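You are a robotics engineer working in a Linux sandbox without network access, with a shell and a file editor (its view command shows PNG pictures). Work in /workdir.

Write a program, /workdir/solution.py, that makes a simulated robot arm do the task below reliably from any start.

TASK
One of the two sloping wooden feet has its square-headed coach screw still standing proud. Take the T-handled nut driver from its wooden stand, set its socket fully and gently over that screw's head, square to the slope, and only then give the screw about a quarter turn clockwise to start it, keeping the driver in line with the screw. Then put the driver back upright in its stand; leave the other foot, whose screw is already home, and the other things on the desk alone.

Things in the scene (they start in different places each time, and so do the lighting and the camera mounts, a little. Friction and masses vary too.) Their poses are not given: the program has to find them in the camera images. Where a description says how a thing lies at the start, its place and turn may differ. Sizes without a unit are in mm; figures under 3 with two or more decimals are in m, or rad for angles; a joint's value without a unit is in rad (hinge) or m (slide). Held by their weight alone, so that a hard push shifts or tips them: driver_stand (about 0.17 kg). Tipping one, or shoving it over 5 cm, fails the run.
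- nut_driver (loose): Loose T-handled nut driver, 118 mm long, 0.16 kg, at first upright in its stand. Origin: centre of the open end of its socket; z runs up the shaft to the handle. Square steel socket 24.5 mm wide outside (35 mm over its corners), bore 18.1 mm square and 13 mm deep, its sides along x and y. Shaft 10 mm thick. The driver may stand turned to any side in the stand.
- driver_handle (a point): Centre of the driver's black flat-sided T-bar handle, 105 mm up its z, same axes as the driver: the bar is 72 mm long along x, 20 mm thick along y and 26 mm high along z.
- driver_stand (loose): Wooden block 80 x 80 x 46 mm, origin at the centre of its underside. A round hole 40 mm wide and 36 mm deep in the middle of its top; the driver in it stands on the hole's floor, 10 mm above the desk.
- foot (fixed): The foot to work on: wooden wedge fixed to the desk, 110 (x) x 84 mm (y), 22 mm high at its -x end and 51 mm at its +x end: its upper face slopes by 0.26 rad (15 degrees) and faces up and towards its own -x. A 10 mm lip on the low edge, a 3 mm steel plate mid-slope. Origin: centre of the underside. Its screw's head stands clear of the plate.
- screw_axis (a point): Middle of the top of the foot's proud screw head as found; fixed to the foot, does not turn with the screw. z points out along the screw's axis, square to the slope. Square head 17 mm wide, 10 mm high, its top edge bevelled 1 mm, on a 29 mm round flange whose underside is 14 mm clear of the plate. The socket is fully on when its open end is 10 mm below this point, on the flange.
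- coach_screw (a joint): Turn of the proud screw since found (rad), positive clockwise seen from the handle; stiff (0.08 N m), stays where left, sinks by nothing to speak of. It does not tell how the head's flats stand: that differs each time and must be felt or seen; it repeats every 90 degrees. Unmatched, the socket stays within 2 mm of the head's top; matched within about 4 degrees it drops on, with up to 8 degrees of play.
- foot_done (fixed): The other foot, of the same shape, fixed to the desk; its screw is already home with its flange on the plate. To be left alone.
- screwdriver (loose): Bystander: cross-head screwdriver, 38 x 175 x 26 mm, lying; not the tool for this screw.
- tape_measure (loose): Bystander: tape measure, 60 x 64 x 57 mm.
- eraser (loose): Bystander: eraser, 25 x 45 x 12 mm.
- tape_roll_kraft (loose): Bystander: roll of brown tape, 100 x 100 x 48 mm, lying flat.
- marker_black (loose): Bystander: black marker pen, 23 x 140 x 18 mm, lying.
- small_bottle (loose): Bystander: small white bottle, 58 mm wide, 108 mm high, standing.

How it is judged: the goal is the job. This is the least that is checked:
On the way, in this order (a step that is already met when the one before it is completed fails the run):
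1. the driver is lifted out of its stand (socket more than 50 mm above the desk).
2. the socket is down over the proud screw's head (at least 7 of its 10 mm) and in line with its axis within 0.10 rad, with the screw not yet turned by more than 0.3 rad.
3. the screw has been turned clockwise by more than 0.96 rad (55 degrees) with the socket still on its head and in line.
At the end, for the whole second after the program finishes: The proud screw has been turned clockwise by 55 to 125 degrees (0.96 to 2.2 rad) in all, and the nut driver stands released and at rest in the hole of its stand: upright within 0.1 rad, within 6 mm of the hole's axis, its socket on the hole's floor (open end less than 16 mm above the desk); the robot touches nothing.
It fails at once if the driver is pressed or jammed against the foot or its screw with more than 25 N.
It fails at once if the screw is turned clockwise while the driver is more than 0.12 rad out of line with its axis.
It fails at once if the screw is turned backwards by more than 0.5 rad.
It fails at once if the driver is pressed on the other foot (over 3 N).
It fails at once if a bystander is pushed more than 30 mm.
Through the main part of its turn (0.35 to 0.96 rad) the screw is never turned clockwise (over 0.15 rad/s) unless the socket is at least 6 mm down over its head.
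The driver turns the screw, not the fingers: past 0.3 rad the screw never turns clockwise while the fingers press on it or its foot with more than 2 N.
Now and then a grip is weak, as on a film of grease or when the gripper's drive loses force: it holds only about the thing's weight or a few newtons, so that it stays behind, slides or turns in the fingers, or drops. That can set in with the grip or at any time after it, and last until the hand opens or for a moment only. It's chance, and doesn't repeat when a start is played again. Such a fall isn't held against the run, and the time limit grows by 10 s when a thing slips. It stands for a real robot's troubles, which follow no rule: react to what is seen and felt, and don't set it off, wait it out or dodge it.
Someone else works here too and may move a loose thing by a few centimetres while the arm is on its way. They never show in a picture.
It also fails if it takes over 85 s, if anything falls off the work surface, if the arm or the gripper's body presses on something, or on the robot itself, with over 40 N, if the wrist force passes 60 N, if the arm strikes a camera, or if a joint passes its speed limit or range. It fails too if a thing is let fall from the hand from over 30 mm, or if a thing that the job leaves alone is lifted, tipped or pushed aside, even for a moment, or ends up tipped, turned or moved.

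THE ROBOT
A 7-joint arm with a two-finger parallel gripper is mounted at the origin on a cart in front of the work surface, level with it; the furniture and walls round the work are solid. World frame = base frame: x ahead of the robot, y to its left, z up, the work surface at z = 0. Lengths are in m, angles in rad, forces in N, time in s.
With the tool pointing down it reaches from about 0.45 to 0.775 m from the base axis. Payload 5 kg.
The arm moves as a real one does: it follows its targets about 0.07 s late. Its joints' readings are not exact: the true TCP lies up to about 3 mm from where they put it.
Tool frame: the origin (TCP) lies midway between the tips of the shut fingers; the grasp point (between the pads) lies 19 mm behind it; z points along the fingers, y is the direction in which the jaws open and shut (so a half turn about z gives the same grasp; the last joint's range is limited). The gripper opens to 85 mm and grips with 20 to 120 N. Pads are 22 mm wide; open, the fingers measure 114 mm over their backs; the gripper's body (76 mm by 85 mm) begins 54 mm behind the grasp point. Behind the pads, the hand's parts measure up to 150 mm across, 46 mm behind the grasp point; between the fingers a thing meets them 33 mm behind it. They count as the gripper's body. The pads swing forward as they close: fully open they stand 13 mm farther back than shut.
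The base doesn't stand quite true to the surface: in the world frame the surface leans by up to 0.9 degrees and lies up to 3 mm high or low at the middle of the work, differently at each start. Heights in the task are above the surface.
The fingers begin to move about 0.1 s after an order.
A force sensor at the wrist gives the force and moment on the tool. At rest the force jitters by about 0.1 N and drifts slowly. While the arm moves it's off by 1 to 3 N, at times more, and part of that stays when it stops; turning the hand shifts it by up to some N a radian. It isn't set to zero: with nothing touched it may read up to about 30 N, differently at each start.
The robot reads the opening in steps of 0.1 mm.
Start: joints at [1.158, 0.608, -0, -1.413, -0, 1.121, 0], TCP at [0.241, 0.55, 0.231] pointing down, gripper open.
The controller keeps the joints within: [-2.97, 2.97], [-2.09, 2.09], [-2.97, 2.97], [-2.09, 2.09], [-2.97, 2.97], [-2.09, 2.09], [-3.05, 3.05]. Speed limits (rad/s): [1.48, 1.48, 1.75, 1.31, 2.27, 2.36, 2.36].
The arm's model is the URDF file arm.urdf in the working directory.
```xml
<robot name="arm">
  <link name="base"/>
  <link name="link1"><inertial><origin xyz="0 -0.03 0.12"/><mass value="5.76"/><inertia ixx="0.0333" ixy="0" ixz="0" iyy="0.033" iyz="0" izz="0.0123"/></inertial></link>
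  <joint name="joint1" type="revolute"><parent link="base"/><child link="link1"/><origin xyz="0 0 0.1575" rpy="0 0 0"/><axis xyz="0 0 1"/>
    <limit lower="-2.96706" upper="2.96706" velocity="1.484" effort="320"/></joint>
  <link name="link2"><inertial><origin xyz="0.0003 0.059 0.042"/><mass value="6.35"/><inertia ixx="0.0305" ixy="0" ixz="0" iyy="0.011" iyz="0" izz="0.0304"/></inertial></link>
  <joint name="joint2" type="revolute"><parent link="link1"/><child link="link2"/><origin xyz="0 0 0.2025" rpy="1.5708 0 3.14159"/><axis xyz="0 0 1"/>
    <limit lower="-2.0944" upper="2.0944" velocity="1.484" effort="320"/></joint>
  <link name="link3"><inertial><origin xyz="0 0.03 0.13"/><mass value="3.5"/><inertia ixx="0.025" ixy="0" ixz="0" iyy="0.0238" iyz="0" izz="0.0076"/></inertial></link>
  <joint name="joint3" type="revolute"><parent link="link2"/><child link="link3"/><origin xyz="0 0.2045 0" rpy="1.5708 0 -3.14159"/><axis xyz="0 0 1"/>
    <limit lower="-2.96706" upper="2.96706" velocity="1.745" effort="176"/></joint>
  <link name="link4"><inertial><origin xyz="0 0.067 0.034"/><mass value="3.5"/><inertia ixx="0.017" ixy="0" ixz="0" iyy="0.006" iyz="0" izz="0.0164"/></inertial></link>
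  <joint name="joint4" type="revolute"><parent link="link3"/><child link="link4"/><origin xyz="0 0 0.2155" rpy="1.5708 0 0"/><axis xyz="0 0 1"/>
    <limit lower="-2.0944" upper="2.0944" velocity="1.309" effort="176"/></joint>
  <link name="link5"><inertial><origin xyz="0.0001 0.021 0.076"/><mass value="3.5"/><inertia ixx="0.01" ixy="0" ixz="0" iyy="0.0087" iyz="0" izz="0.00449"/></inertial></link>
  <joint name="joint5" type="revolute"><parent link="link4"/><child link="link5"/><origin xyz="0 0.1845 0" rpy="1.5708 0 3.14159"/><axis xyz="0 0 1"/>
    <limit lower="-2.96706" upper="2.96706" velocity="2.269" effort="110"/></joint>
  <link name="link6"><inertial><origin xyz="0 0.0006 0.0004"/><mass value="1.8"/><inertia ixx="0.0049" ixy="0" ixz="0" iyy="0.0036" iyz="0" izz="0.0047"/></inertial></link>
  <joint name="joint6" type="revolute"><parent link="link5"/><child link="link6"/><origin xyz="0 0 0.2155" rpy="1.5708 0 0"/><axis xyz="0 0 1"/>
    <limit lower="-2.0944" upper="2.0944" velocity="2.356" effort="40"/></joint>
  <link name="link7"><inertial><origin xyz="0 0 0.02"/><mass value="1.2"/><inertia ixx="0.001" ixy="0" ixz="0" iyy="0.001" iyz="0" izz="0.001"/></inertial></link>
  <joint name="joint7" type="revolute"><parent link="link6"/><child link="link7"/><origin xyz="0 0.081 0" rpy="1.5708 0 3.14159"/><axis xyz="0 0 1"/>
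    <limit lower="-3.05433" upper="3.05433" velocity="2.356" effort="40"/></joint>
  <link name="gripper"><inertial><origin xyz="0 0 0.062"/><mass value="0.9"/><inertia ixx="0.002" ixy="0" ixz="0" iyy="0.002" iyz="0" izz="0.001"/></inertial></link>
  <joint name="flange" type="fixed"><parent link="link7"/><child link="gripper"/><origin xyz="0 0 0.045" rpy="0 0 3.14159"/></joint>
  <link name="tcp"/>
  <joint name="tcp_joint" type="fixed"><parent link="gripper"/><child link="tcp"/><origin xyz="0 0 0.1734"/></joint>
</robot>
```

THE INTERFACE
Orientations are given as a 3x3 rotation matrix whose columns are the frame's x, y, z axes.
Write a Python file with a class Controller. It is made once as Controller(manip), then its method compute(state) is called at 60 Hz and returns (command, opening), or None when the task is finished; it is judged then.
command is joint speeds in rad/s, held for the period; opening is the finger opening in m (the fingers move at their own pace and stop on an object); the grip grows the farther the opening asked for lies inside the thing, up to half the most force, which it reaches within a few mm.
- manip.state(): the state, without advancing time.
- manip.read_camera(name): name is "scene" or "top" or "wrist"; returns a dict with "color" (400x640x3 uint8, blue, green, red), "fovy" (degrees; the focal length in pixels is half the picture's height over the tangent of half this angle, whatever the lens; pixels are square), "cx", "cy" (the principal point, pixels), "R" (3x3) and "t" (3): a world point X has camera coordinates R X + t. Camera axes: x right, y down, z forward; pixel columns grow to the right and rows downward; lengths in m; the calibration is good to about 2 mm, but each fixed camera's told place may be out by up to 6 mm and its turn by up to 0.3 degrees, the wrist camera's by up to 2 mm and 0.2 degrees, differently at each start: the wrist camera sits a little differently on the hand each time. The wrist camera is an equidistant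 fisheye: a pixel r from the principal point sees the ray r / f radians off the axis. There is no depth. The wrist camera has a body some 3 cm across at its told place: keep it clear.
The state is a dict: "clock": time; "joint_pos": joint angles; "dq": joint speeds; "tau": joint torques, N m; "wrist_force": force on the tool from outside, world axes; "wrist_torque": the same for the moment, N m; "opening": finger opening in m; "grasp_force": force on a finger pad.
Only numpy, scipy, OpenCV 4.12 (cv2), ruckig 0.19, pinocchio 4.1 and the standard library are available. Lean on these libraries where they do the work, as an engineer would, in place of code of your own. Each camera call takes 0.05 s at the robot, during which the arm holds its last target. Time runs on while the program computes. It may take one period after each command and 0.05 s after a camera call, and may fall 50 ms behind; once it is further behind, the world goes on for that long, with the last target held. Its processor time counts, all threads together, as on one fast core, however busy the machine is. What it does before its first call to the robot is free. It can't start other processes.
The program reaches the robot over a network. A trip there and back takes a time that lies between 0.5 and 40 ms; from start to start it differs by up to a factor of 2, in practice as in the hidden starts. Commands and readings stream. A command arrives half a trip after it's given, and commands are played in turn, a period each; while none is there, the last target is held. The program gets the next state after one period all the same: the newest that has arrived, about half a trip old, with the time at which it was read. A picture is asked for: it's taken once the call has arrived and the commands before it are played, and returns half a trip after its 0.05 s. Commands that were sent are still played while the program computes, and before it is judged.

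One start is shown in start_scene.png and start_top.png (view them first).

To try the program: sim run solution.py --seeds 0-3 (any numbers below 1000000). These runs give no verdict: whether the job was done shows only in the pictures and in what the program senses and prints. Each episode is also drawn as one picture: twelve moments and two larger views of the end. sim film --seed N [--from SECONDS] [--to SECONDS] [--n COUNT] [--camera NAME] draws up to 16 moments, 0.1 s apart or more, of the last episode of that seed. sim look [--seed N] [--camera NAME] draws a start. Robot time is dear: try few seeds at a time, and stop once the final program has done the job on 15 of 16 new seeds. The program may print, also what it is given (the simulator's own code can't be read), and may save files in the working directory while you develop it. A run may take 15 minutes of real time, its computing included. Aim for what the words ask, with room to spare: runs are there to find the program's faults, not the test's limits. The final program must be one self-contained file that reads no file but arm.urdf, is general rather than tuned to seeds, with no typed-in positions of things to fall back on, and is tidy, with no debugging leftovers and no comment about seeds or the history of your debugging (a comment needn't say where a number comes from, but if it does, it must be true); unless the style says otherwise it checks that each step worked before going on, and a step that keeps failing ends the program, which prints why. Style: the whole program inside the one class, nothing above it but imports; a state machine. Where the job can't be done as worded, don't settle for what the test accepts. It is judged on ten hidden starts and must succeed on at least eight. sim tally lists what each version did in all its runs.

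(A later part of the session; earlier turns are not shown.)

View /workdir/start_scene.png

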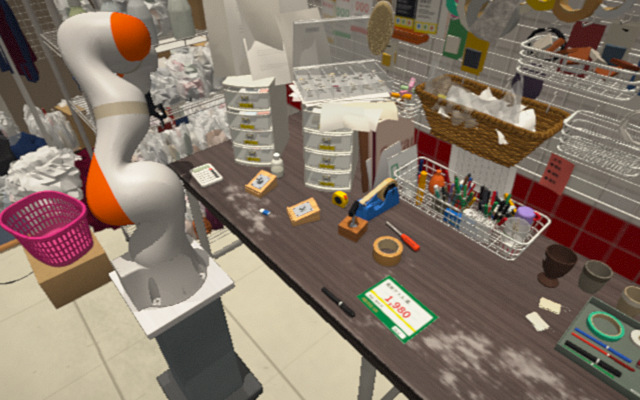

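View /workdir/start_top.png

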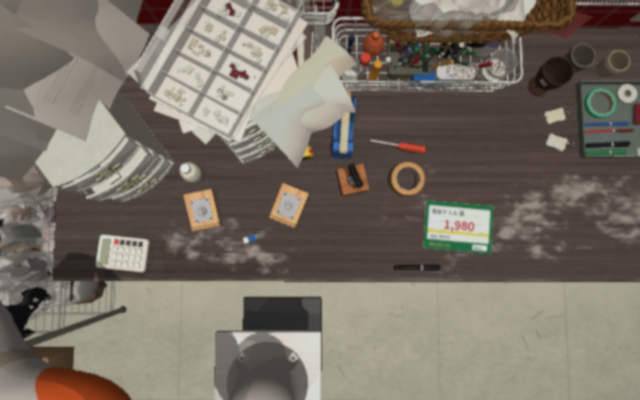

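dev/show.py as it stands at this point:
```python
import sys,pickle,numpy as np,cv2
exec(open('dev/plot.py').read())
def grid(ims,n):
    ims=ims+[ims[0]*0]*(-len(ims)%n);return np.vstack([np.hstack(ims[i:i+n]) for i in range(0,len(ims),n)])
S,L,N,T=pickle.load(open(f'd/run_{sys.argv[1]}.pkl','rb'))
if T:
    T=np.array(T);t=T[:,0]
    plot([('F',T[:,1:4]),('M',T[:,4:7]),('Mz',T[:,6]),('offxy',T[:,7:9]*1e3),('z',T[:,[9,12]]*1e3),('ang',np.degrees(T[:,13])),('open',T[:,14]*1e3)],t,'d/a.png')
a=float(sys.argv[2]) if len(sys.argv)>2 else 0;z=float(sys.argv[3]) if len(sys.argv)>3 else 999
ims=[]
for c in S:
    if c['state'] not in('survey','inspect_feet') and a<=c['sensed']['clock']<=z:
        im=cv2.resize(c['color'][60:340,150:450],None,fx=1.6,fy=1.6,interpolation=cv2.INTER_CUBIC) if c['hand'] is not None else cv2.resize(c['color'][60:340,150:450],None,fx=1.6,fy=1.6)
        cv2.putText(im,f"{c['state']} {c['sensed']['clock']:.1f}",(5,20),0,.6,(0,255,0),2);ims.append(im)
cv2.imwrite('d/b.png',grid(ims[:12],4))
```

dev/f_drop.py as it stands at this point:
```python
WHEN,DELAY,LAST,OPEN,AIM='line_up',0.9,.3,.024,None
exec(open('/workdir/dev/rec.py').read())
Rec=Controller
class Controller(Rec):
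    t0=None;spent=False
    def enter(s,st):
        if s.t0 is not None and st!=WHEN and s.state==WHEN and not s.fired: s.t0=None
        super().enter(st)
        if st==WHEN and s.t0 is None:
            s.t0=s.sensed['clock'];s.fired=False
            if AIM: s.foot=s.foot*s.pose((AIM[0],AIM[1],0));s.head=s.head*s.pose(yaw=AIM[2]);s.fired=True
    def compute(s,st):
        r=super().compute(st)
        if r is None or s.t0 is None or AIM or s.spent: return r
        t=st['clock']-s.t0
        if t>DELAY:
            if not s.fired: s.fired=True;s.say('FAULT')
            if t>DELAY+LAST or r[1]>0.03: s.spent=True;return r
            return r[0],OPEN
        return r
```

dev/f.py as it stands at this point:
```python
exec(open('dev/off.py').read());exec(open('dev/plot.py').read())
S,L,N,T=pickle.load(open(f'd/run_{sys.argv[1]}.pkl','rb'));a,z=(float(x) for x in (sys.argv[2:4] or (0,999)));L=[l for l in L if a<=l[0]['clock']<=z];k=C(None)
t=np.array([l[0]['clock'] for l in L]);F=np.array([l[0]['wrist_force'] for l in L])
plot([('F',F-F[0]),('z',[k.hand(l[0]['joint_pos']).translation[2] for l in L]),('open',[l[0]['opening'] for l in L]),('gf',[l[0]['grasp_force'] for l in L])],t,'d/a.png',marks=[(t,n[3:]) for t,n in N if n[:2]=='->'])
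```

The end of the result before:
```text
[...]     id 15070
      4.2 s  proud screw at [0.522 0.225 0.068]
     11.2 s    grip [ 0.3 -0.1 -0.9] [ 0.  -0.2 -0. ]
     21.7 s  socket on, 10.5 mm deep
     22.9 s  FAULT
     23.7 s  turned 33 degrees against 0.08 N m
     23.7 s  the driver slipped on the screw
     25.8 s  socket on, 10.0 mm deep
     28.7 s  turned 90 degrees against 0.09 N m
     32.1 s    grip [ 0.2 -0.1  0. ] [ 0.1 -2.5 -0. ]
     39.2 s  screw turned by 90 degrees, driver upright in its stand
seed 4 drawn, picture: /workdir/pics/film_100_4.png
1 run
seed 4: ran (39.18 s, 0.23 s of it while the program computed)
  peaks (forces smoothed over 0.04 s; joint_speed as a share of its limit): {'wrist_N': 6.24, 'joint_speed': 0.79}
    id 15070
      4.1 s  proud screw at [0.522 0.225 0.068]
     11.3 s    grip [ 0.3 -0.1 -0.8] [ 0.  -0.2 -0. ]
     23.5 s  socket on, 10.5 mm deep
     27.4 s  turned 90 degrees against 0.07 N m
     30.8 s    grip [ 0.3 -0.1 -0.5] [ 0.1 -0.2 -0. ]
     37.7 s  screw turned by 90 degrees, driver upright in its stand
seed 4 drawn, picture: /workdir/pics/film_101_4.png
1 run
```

```bash
cd /workdir; cat > dev/t13.py <<'E'
exec(open('dev/off.py').read());exec(open('dev/plot.py').read());k=C(None);P=[]
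for i in (2297,7406,8337,9879):
    S,L,N,T=pickle.load(open(f'd/run_{i}.pkl','rb'));L=L[:2300];t=np.array([l[0]['clock'] for l in L])
    q=np.array([l[0]['joint_pos'] for l in L]);dq=np.gradient(q,t,axis=0);dd=np.gradient(dq,t,axis=0)
    r=np.array([l[0]['tau']-pin.rnea(k.arm,k.arm_data,a,b,c) for l,a,b,c in zip(L,q,dq,dd)]);r=cv2.blur(r,(1,15));P.append((str(i),np.clip(r[:,[0,1,3]],-12,12)))
plot(P,t,'d/a.png')
E
python dev/t13.py; python dev/show.py 9596 18 47 ; python dev/t13.py
```

View /workdir/d/a.png

View /workdir/d/b.png

View /workdir/pics/film_99_133.png

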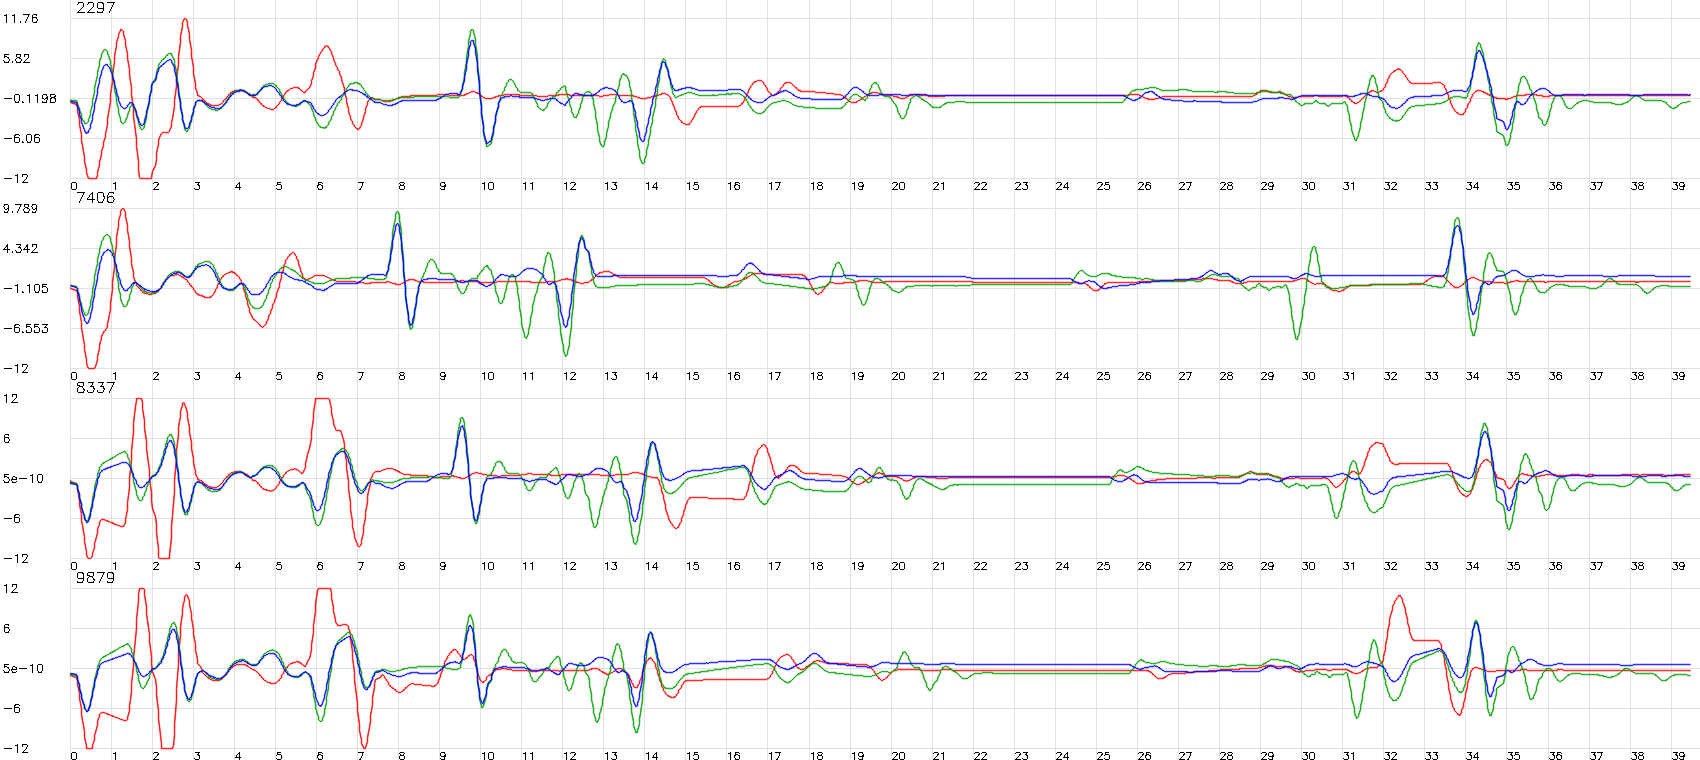

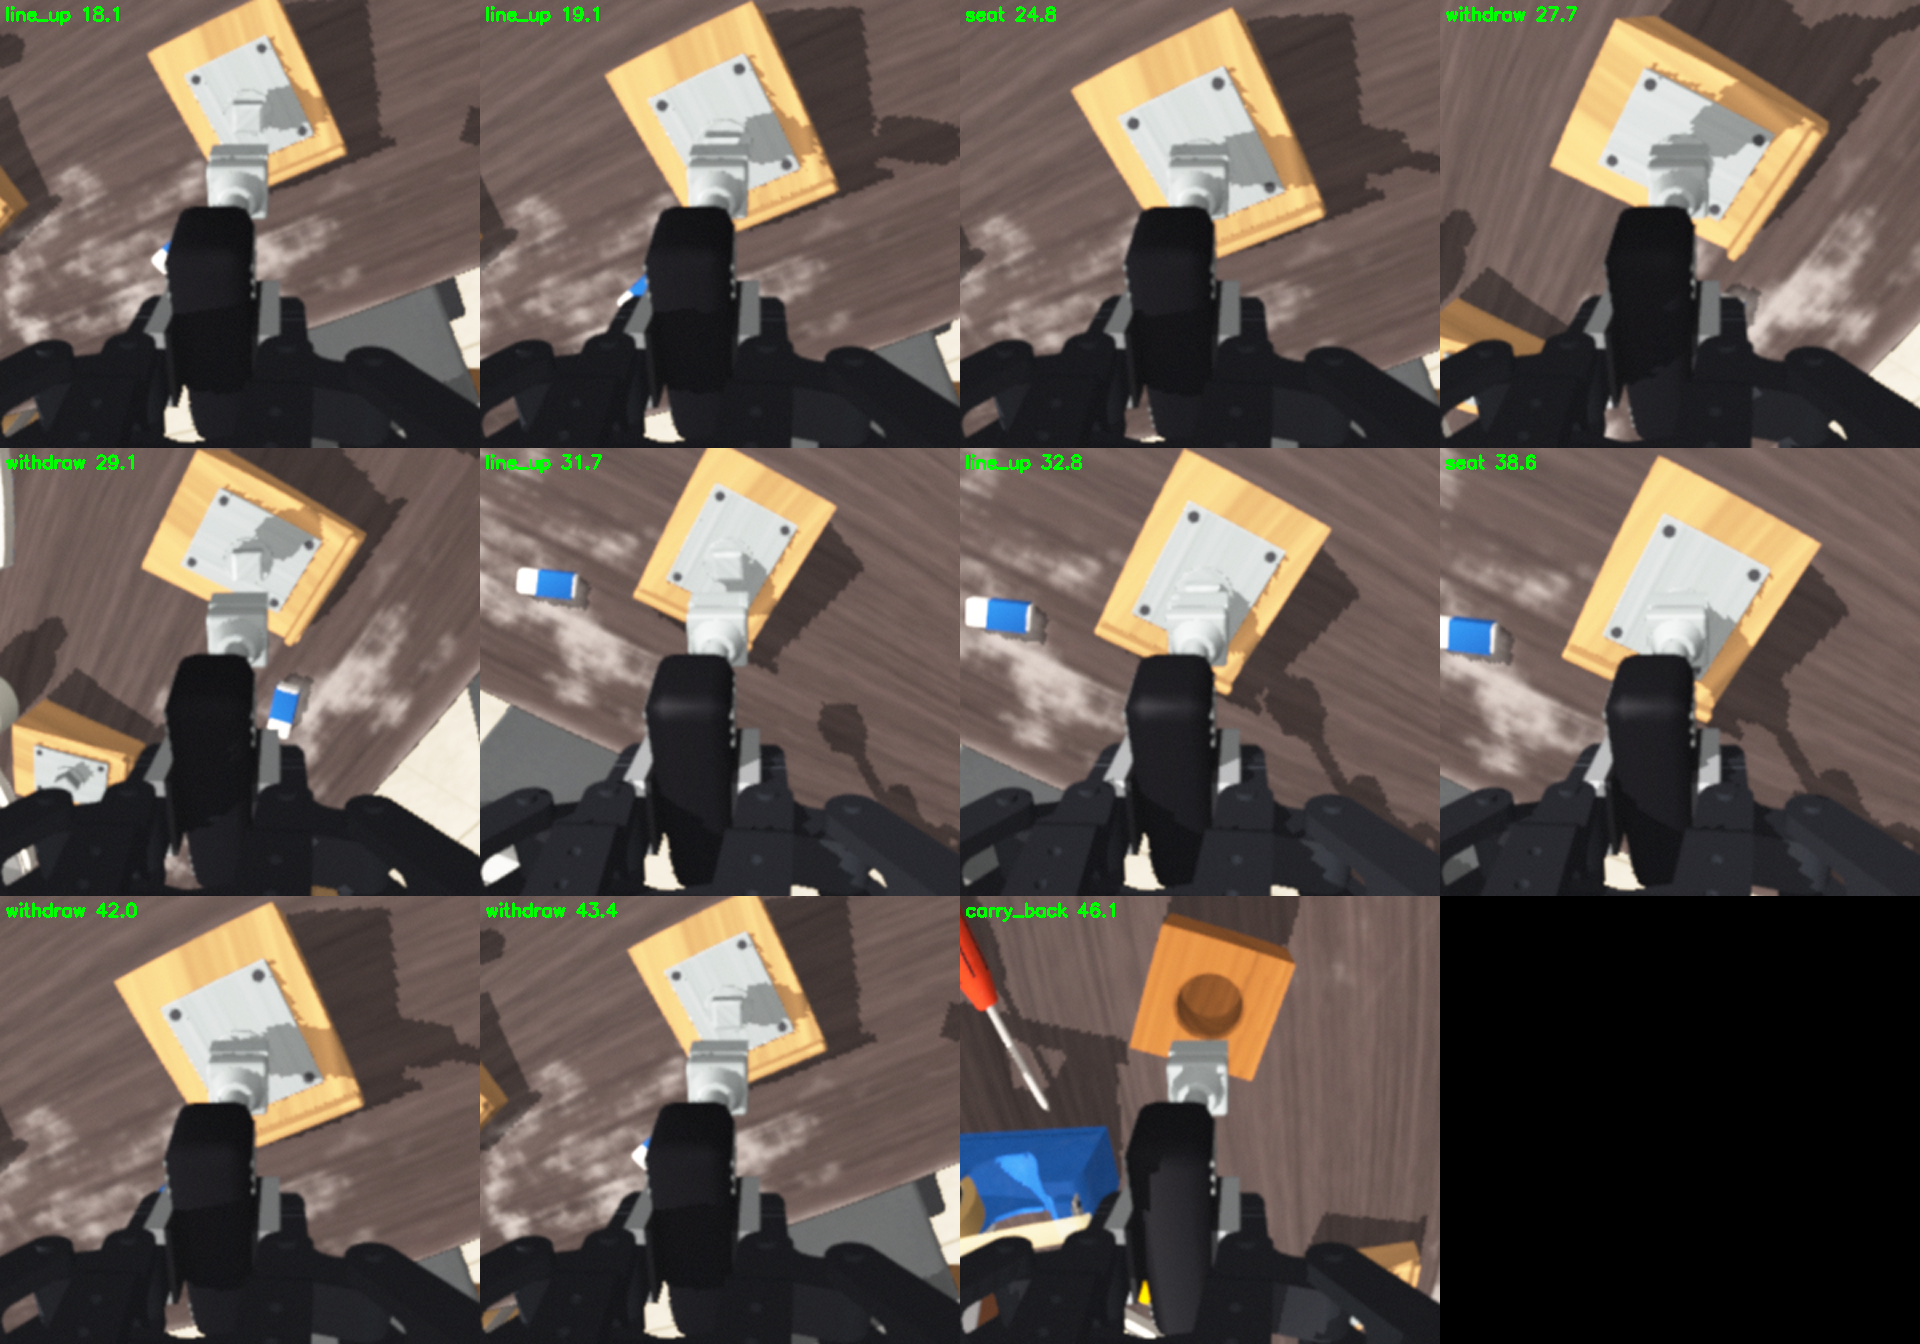

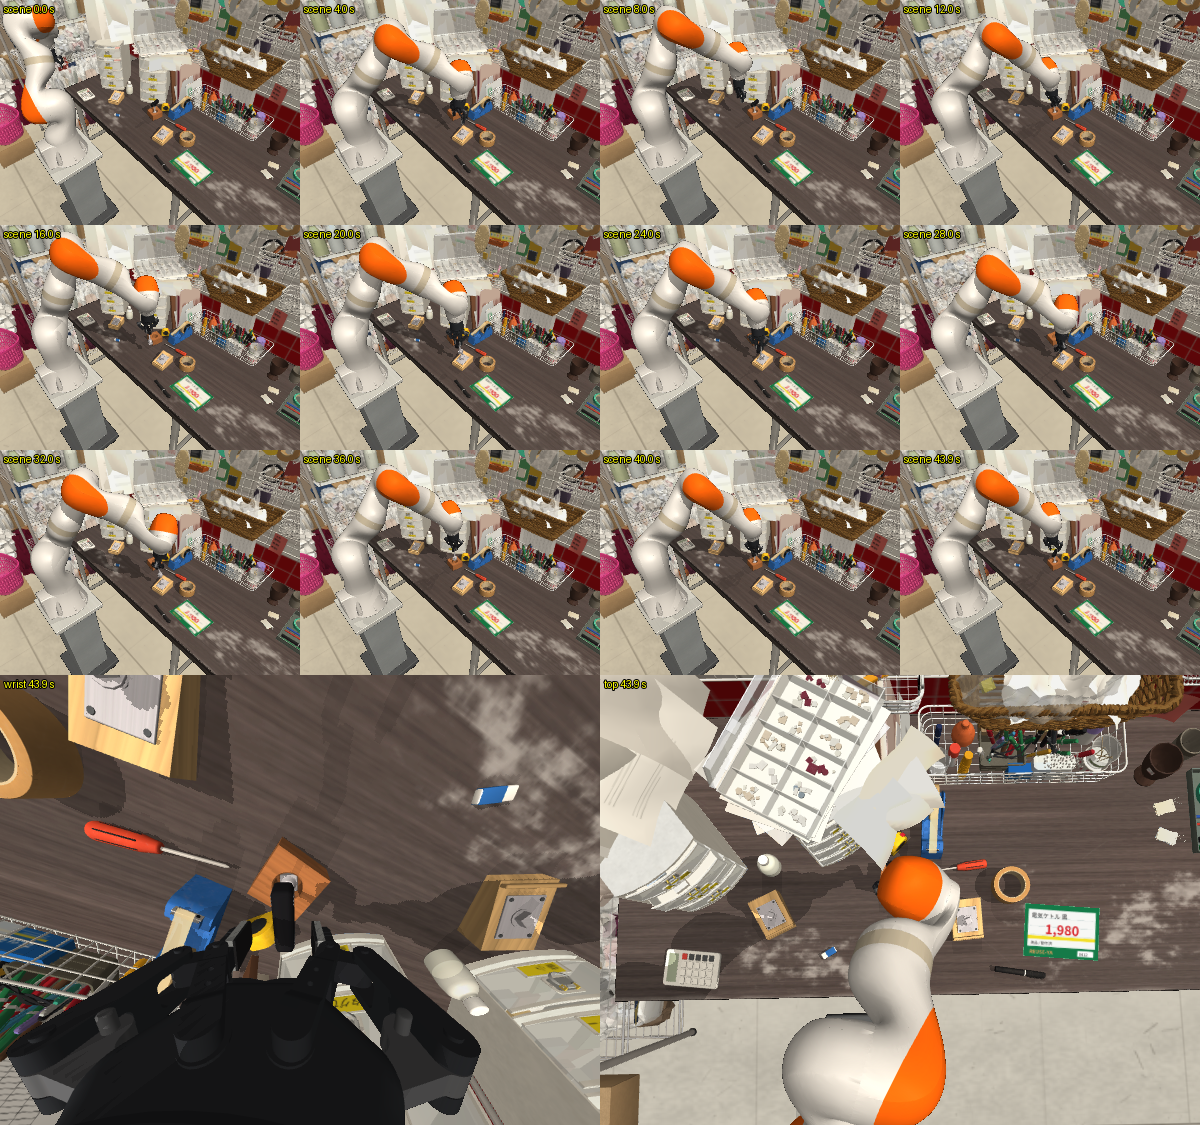

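```bash
cd /workdir; cat > dev/t14.py <<'E'
exec(open('dev/off.py').read());ims=[]
for f in sorted(glob.glob('d/run_*')):
    S,L,N,T=pickle.load(open(f,'rb'));T=np.array(T)
    t0=[t for t,n in N if n=='-> turn'];ts=[t for t,n in N if n=='-> seat']
    if not t0: continue
    m=(T[:,0]>t0[0]+.5)&(T[:,0]<t0[0]+1.2);X=T[m];a=X[:,13]
    loc=lambda x,y:np.r_[np.mean(np.cos(a)*x+np.sin(a)*y),np.mean(-np.sin(a)*x+np.cos(a)*y)]
    c=[c for c in S if c['state']=='lift'][-1];k,v=restore(c);g,s=k.fit_grip(v,k.grip)
    c2=[c for c in S if c['state']=='grasp'][-1];k2,v2=restore(c2);d,_=k2.fit([v2],k.hold.parts,k2.driver,[0.004, 0.004, 0.001, 0.004, 0.004, 0.04],(10,5,3,2),k2.hidden(v2))
    print(f,'seat',round(t0[0]-ts[0],1),'F',loc(X[:,1],X[:,2]),'off',loc(X[:,7],X[:,8])*1e3,(k.hold.tool*g).translation*1e3,round(s,2),'pre',(k.hold.tool*v2.hand.inverse()*d).translation*1e3,k.mount[:3]*1e3,np.degrees(k.mount[3:]))
    ims.append(over(k,v,[(v.hand*g,k.driver_shape[:2])],(255,130,345,250),5))
cv2.imwrite('d/a.png',grid(ims[:8],4))
E
python dev/t14.py
```

View /workdir/d/a.png

```bash
cd /workdir; sim run dev/f_drop.py --seeds 2,6,8,13 > d/o.txt; grep -v 'printed' d/o.txt | awk '/FAULT/{p=1} /^seed/{p=0;print} /peaks| id /{print} p'
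```

```text
d/run_15070.pkl seat 5.8 F [0.022 1.355] off [0.167 1.145] [ 0.301 -0.081 -0.789] 0.99 pre [ 0.237 -0.108  0.103] [ 0.585 -1.578  1.993] [-0.03 -0.03 -0.06]
d/run_2297.pkl seat 4.4 F [-0.244 -0.397] off [-0.028 -0.029] [ 0.471 -0.166  0.169] 0.94 pre [ 0.248 -0.017  0.286] [ 0.422 -2.337 -0.361] [ 0.048  0.009 -0.013]
d/run_651.pkl seat 4.2 F [ 0.271 -0.603] off [ 0.051 -0.072] [-0.065 -0.088 -0.28 ] 0.98 pre [ 0.347 -0.212 -0.225] [ 0.653  0.411 -0.339] [-0.015  0.017 -0.037]
d/run_7406.pkl seat 4.0 F [ 1.177 -0.776] off [ 0.302 -0.136] [ 1.724 -0.137  0.261] 0.97 pre [-0.014  0.094  0.324] [ 1.506 -1.811 -0.161] [ 0.065  0.04  -0.005]
d/run_8337.pkl seat 4.0 F [ 0.424 -0.189] off [0.113 0.063] [ 0.605 -0.588 -0.295] 0.98 pre [-0.198 -0.075 -0.086] [ 0.745 -0.312  0.702] [ 0.005  0.015 -0.011]
d/run_9596.pkl seat 4.5 F [-0.751  0.56 ] off [-0.045  0.046] [ 1.308  0.45  -0.502] 0.91 pre [-0.009 -0.031 -0.314] [ 0.473  0.228 -0.333] [0.01  0.018 0.   ]
d/run_9879.pkl seat 3.9 F [0.864 0.278] off [0.164 0.065] [-0.707 -0.388  0.176] 0.93 pre [ 0.182 -0.004  0.375] [ 0.28  -1.676  1.73 ] [0.053 0.015 0.002]
```

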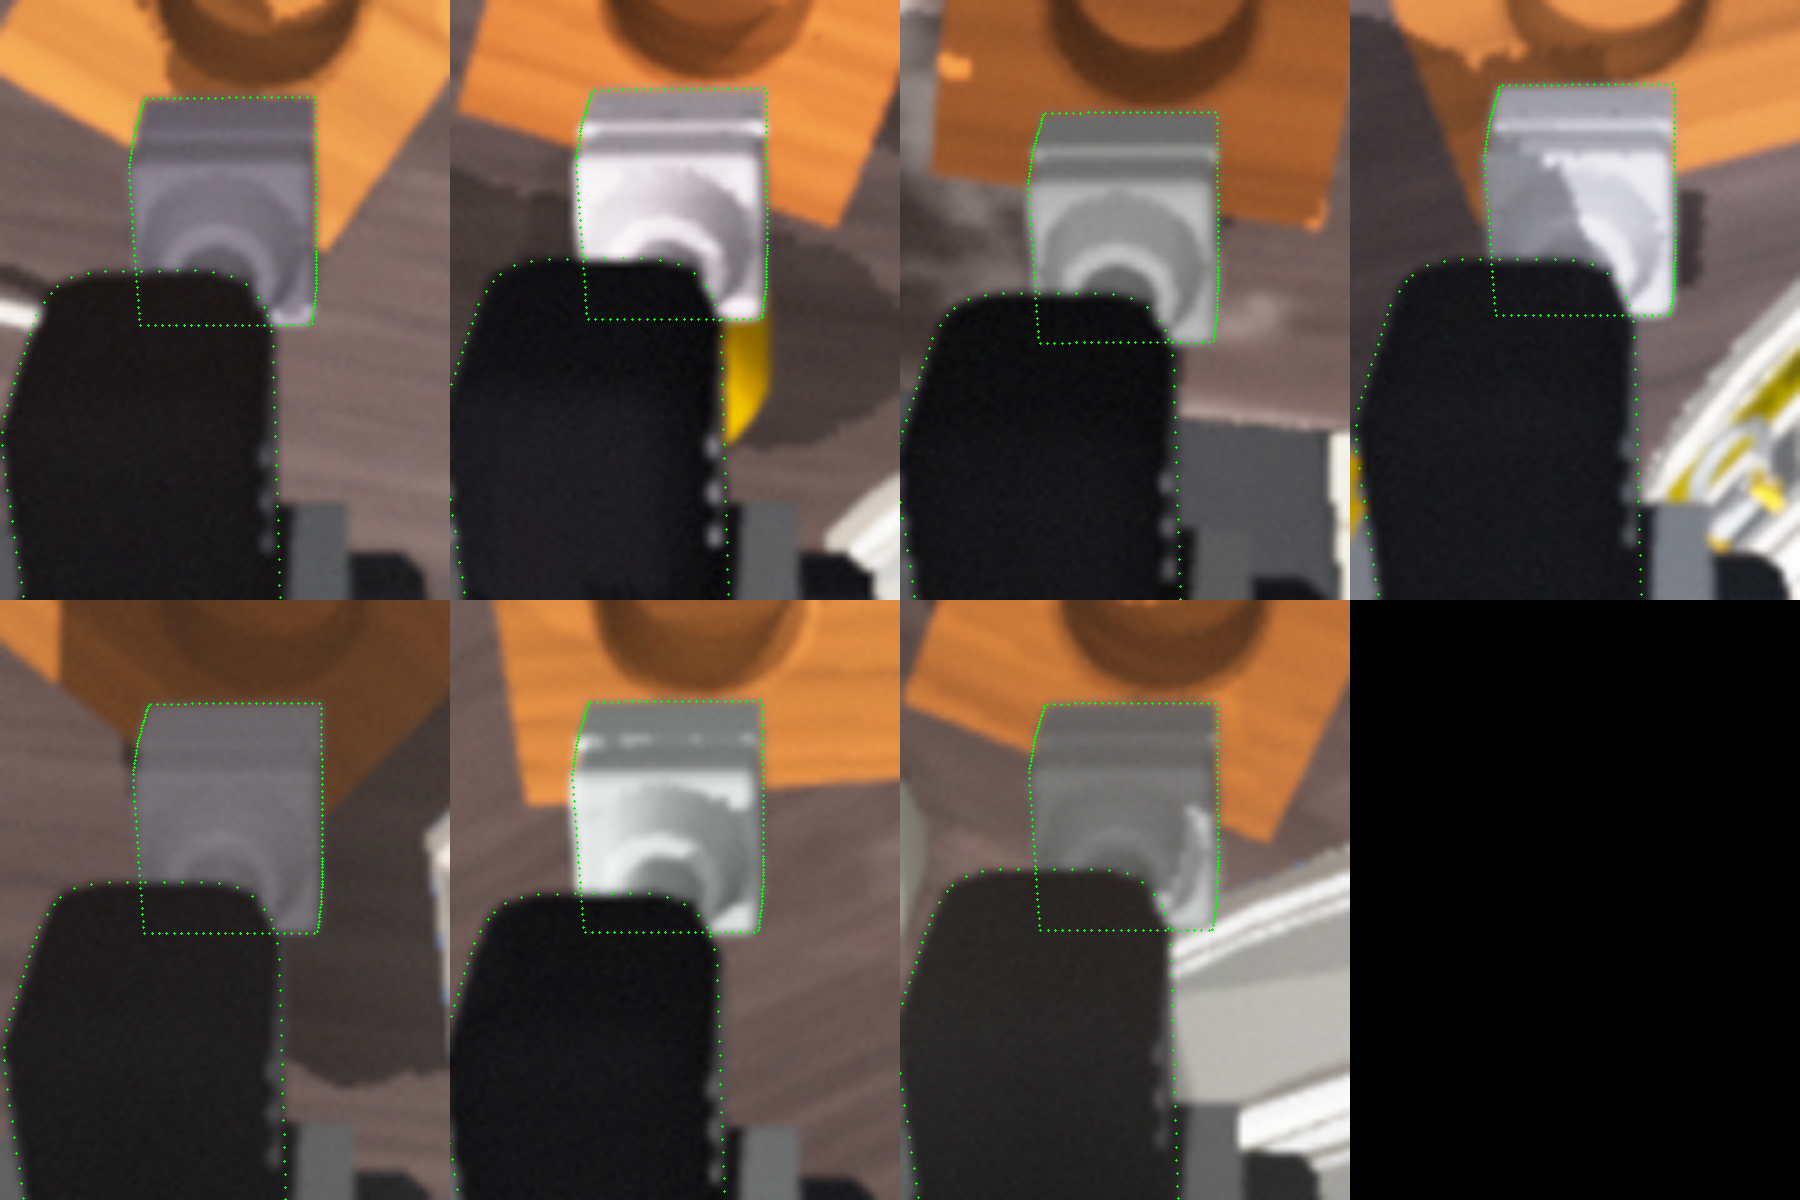

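```text
seed 2: ran (58.18 s, 0.53 s of it while the program computed)
  peaks (forces smoothed over 0.04 s; joint_speed as a share of its limit): {'wrist_N': 7.96, 'joint_speed': 0.79}
    id 496
     12.7 s  FAULT
     16.3 s  the driver fell
     16.3 s  -> search
     19.5 s  -> grasp
     25.3 s  the grip did not take
     25.3 s  -> search
     30.0 s  -> grasp
     35.8 s  the grip did not take
     35.8 s  -> search
     40.5 s  -> grasp
     46.3 s  the grip did not take
     46.3 s  -> search
     51.0 s  -> grasp
     56.8 s  giving up: the grip did not take
     56.8 s  -> failed
seed 6: ran (24.87 s, 0.37 s of it while the program computed)
  peaks (forces smoothed over 0.04 s; joint_speed as a share of its limit): {'wrist_N': 4.68, 'joint_speed': 0.79}
    id 6853
     12.1 s  FAULT
     14.7 s  the driver fell
     14.7 s  -> search
     18.9 s  the fallen driver does not lie flat on the desk
     18.9 s  -> search
     23.5 s  giving up: the fallen driver does not lie flat on the desk
     23.5 s  -> failed
seed 8: ran (19.57 s, 0.34 s of it while the program computed)
  peaks (forces smoothed over 0.04 s; joint_speed as a share of its limit): {'wrist_N': 4.32, 'joint_speed': 0.77}
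    id 223
     11.4 s  FAULT
     15.1 s  the driver fell
     15.1 s  -> search
     18.2 s  -> grasp
     18.2 s  giving up: the driver is out of reach
     18.2 s  -> failed
seed 13: ran (21.27 s, 0.4 s of it while the program computed)
  peaks (forces smoothed over 0.04 s; joint_speed as a share of its limit): {'wrist_N': 5.61, 'joint_speed': 0.77}
    id 3113
     11.3 s  FAULT
     14.0 s  the driver fell
     14.0 s  -> search
     17.1 s  the fallen driver does not lie flat on the desk
     17.1 s  -> search
     19.9 s  giving up: the fallen driver does not lie flat on the desk
     19.9 s  -> failed
seed 2 drawn, picture: /workdir/pics/film_105_2.png
seed 6 drawn, picture: /workdir/pics/film_105_6.png
seed 8 drawn, picture: /workdir/pics/film_105_8.png
seed 13 drawn, picture: /workdir/pics/film_105_13.png
```

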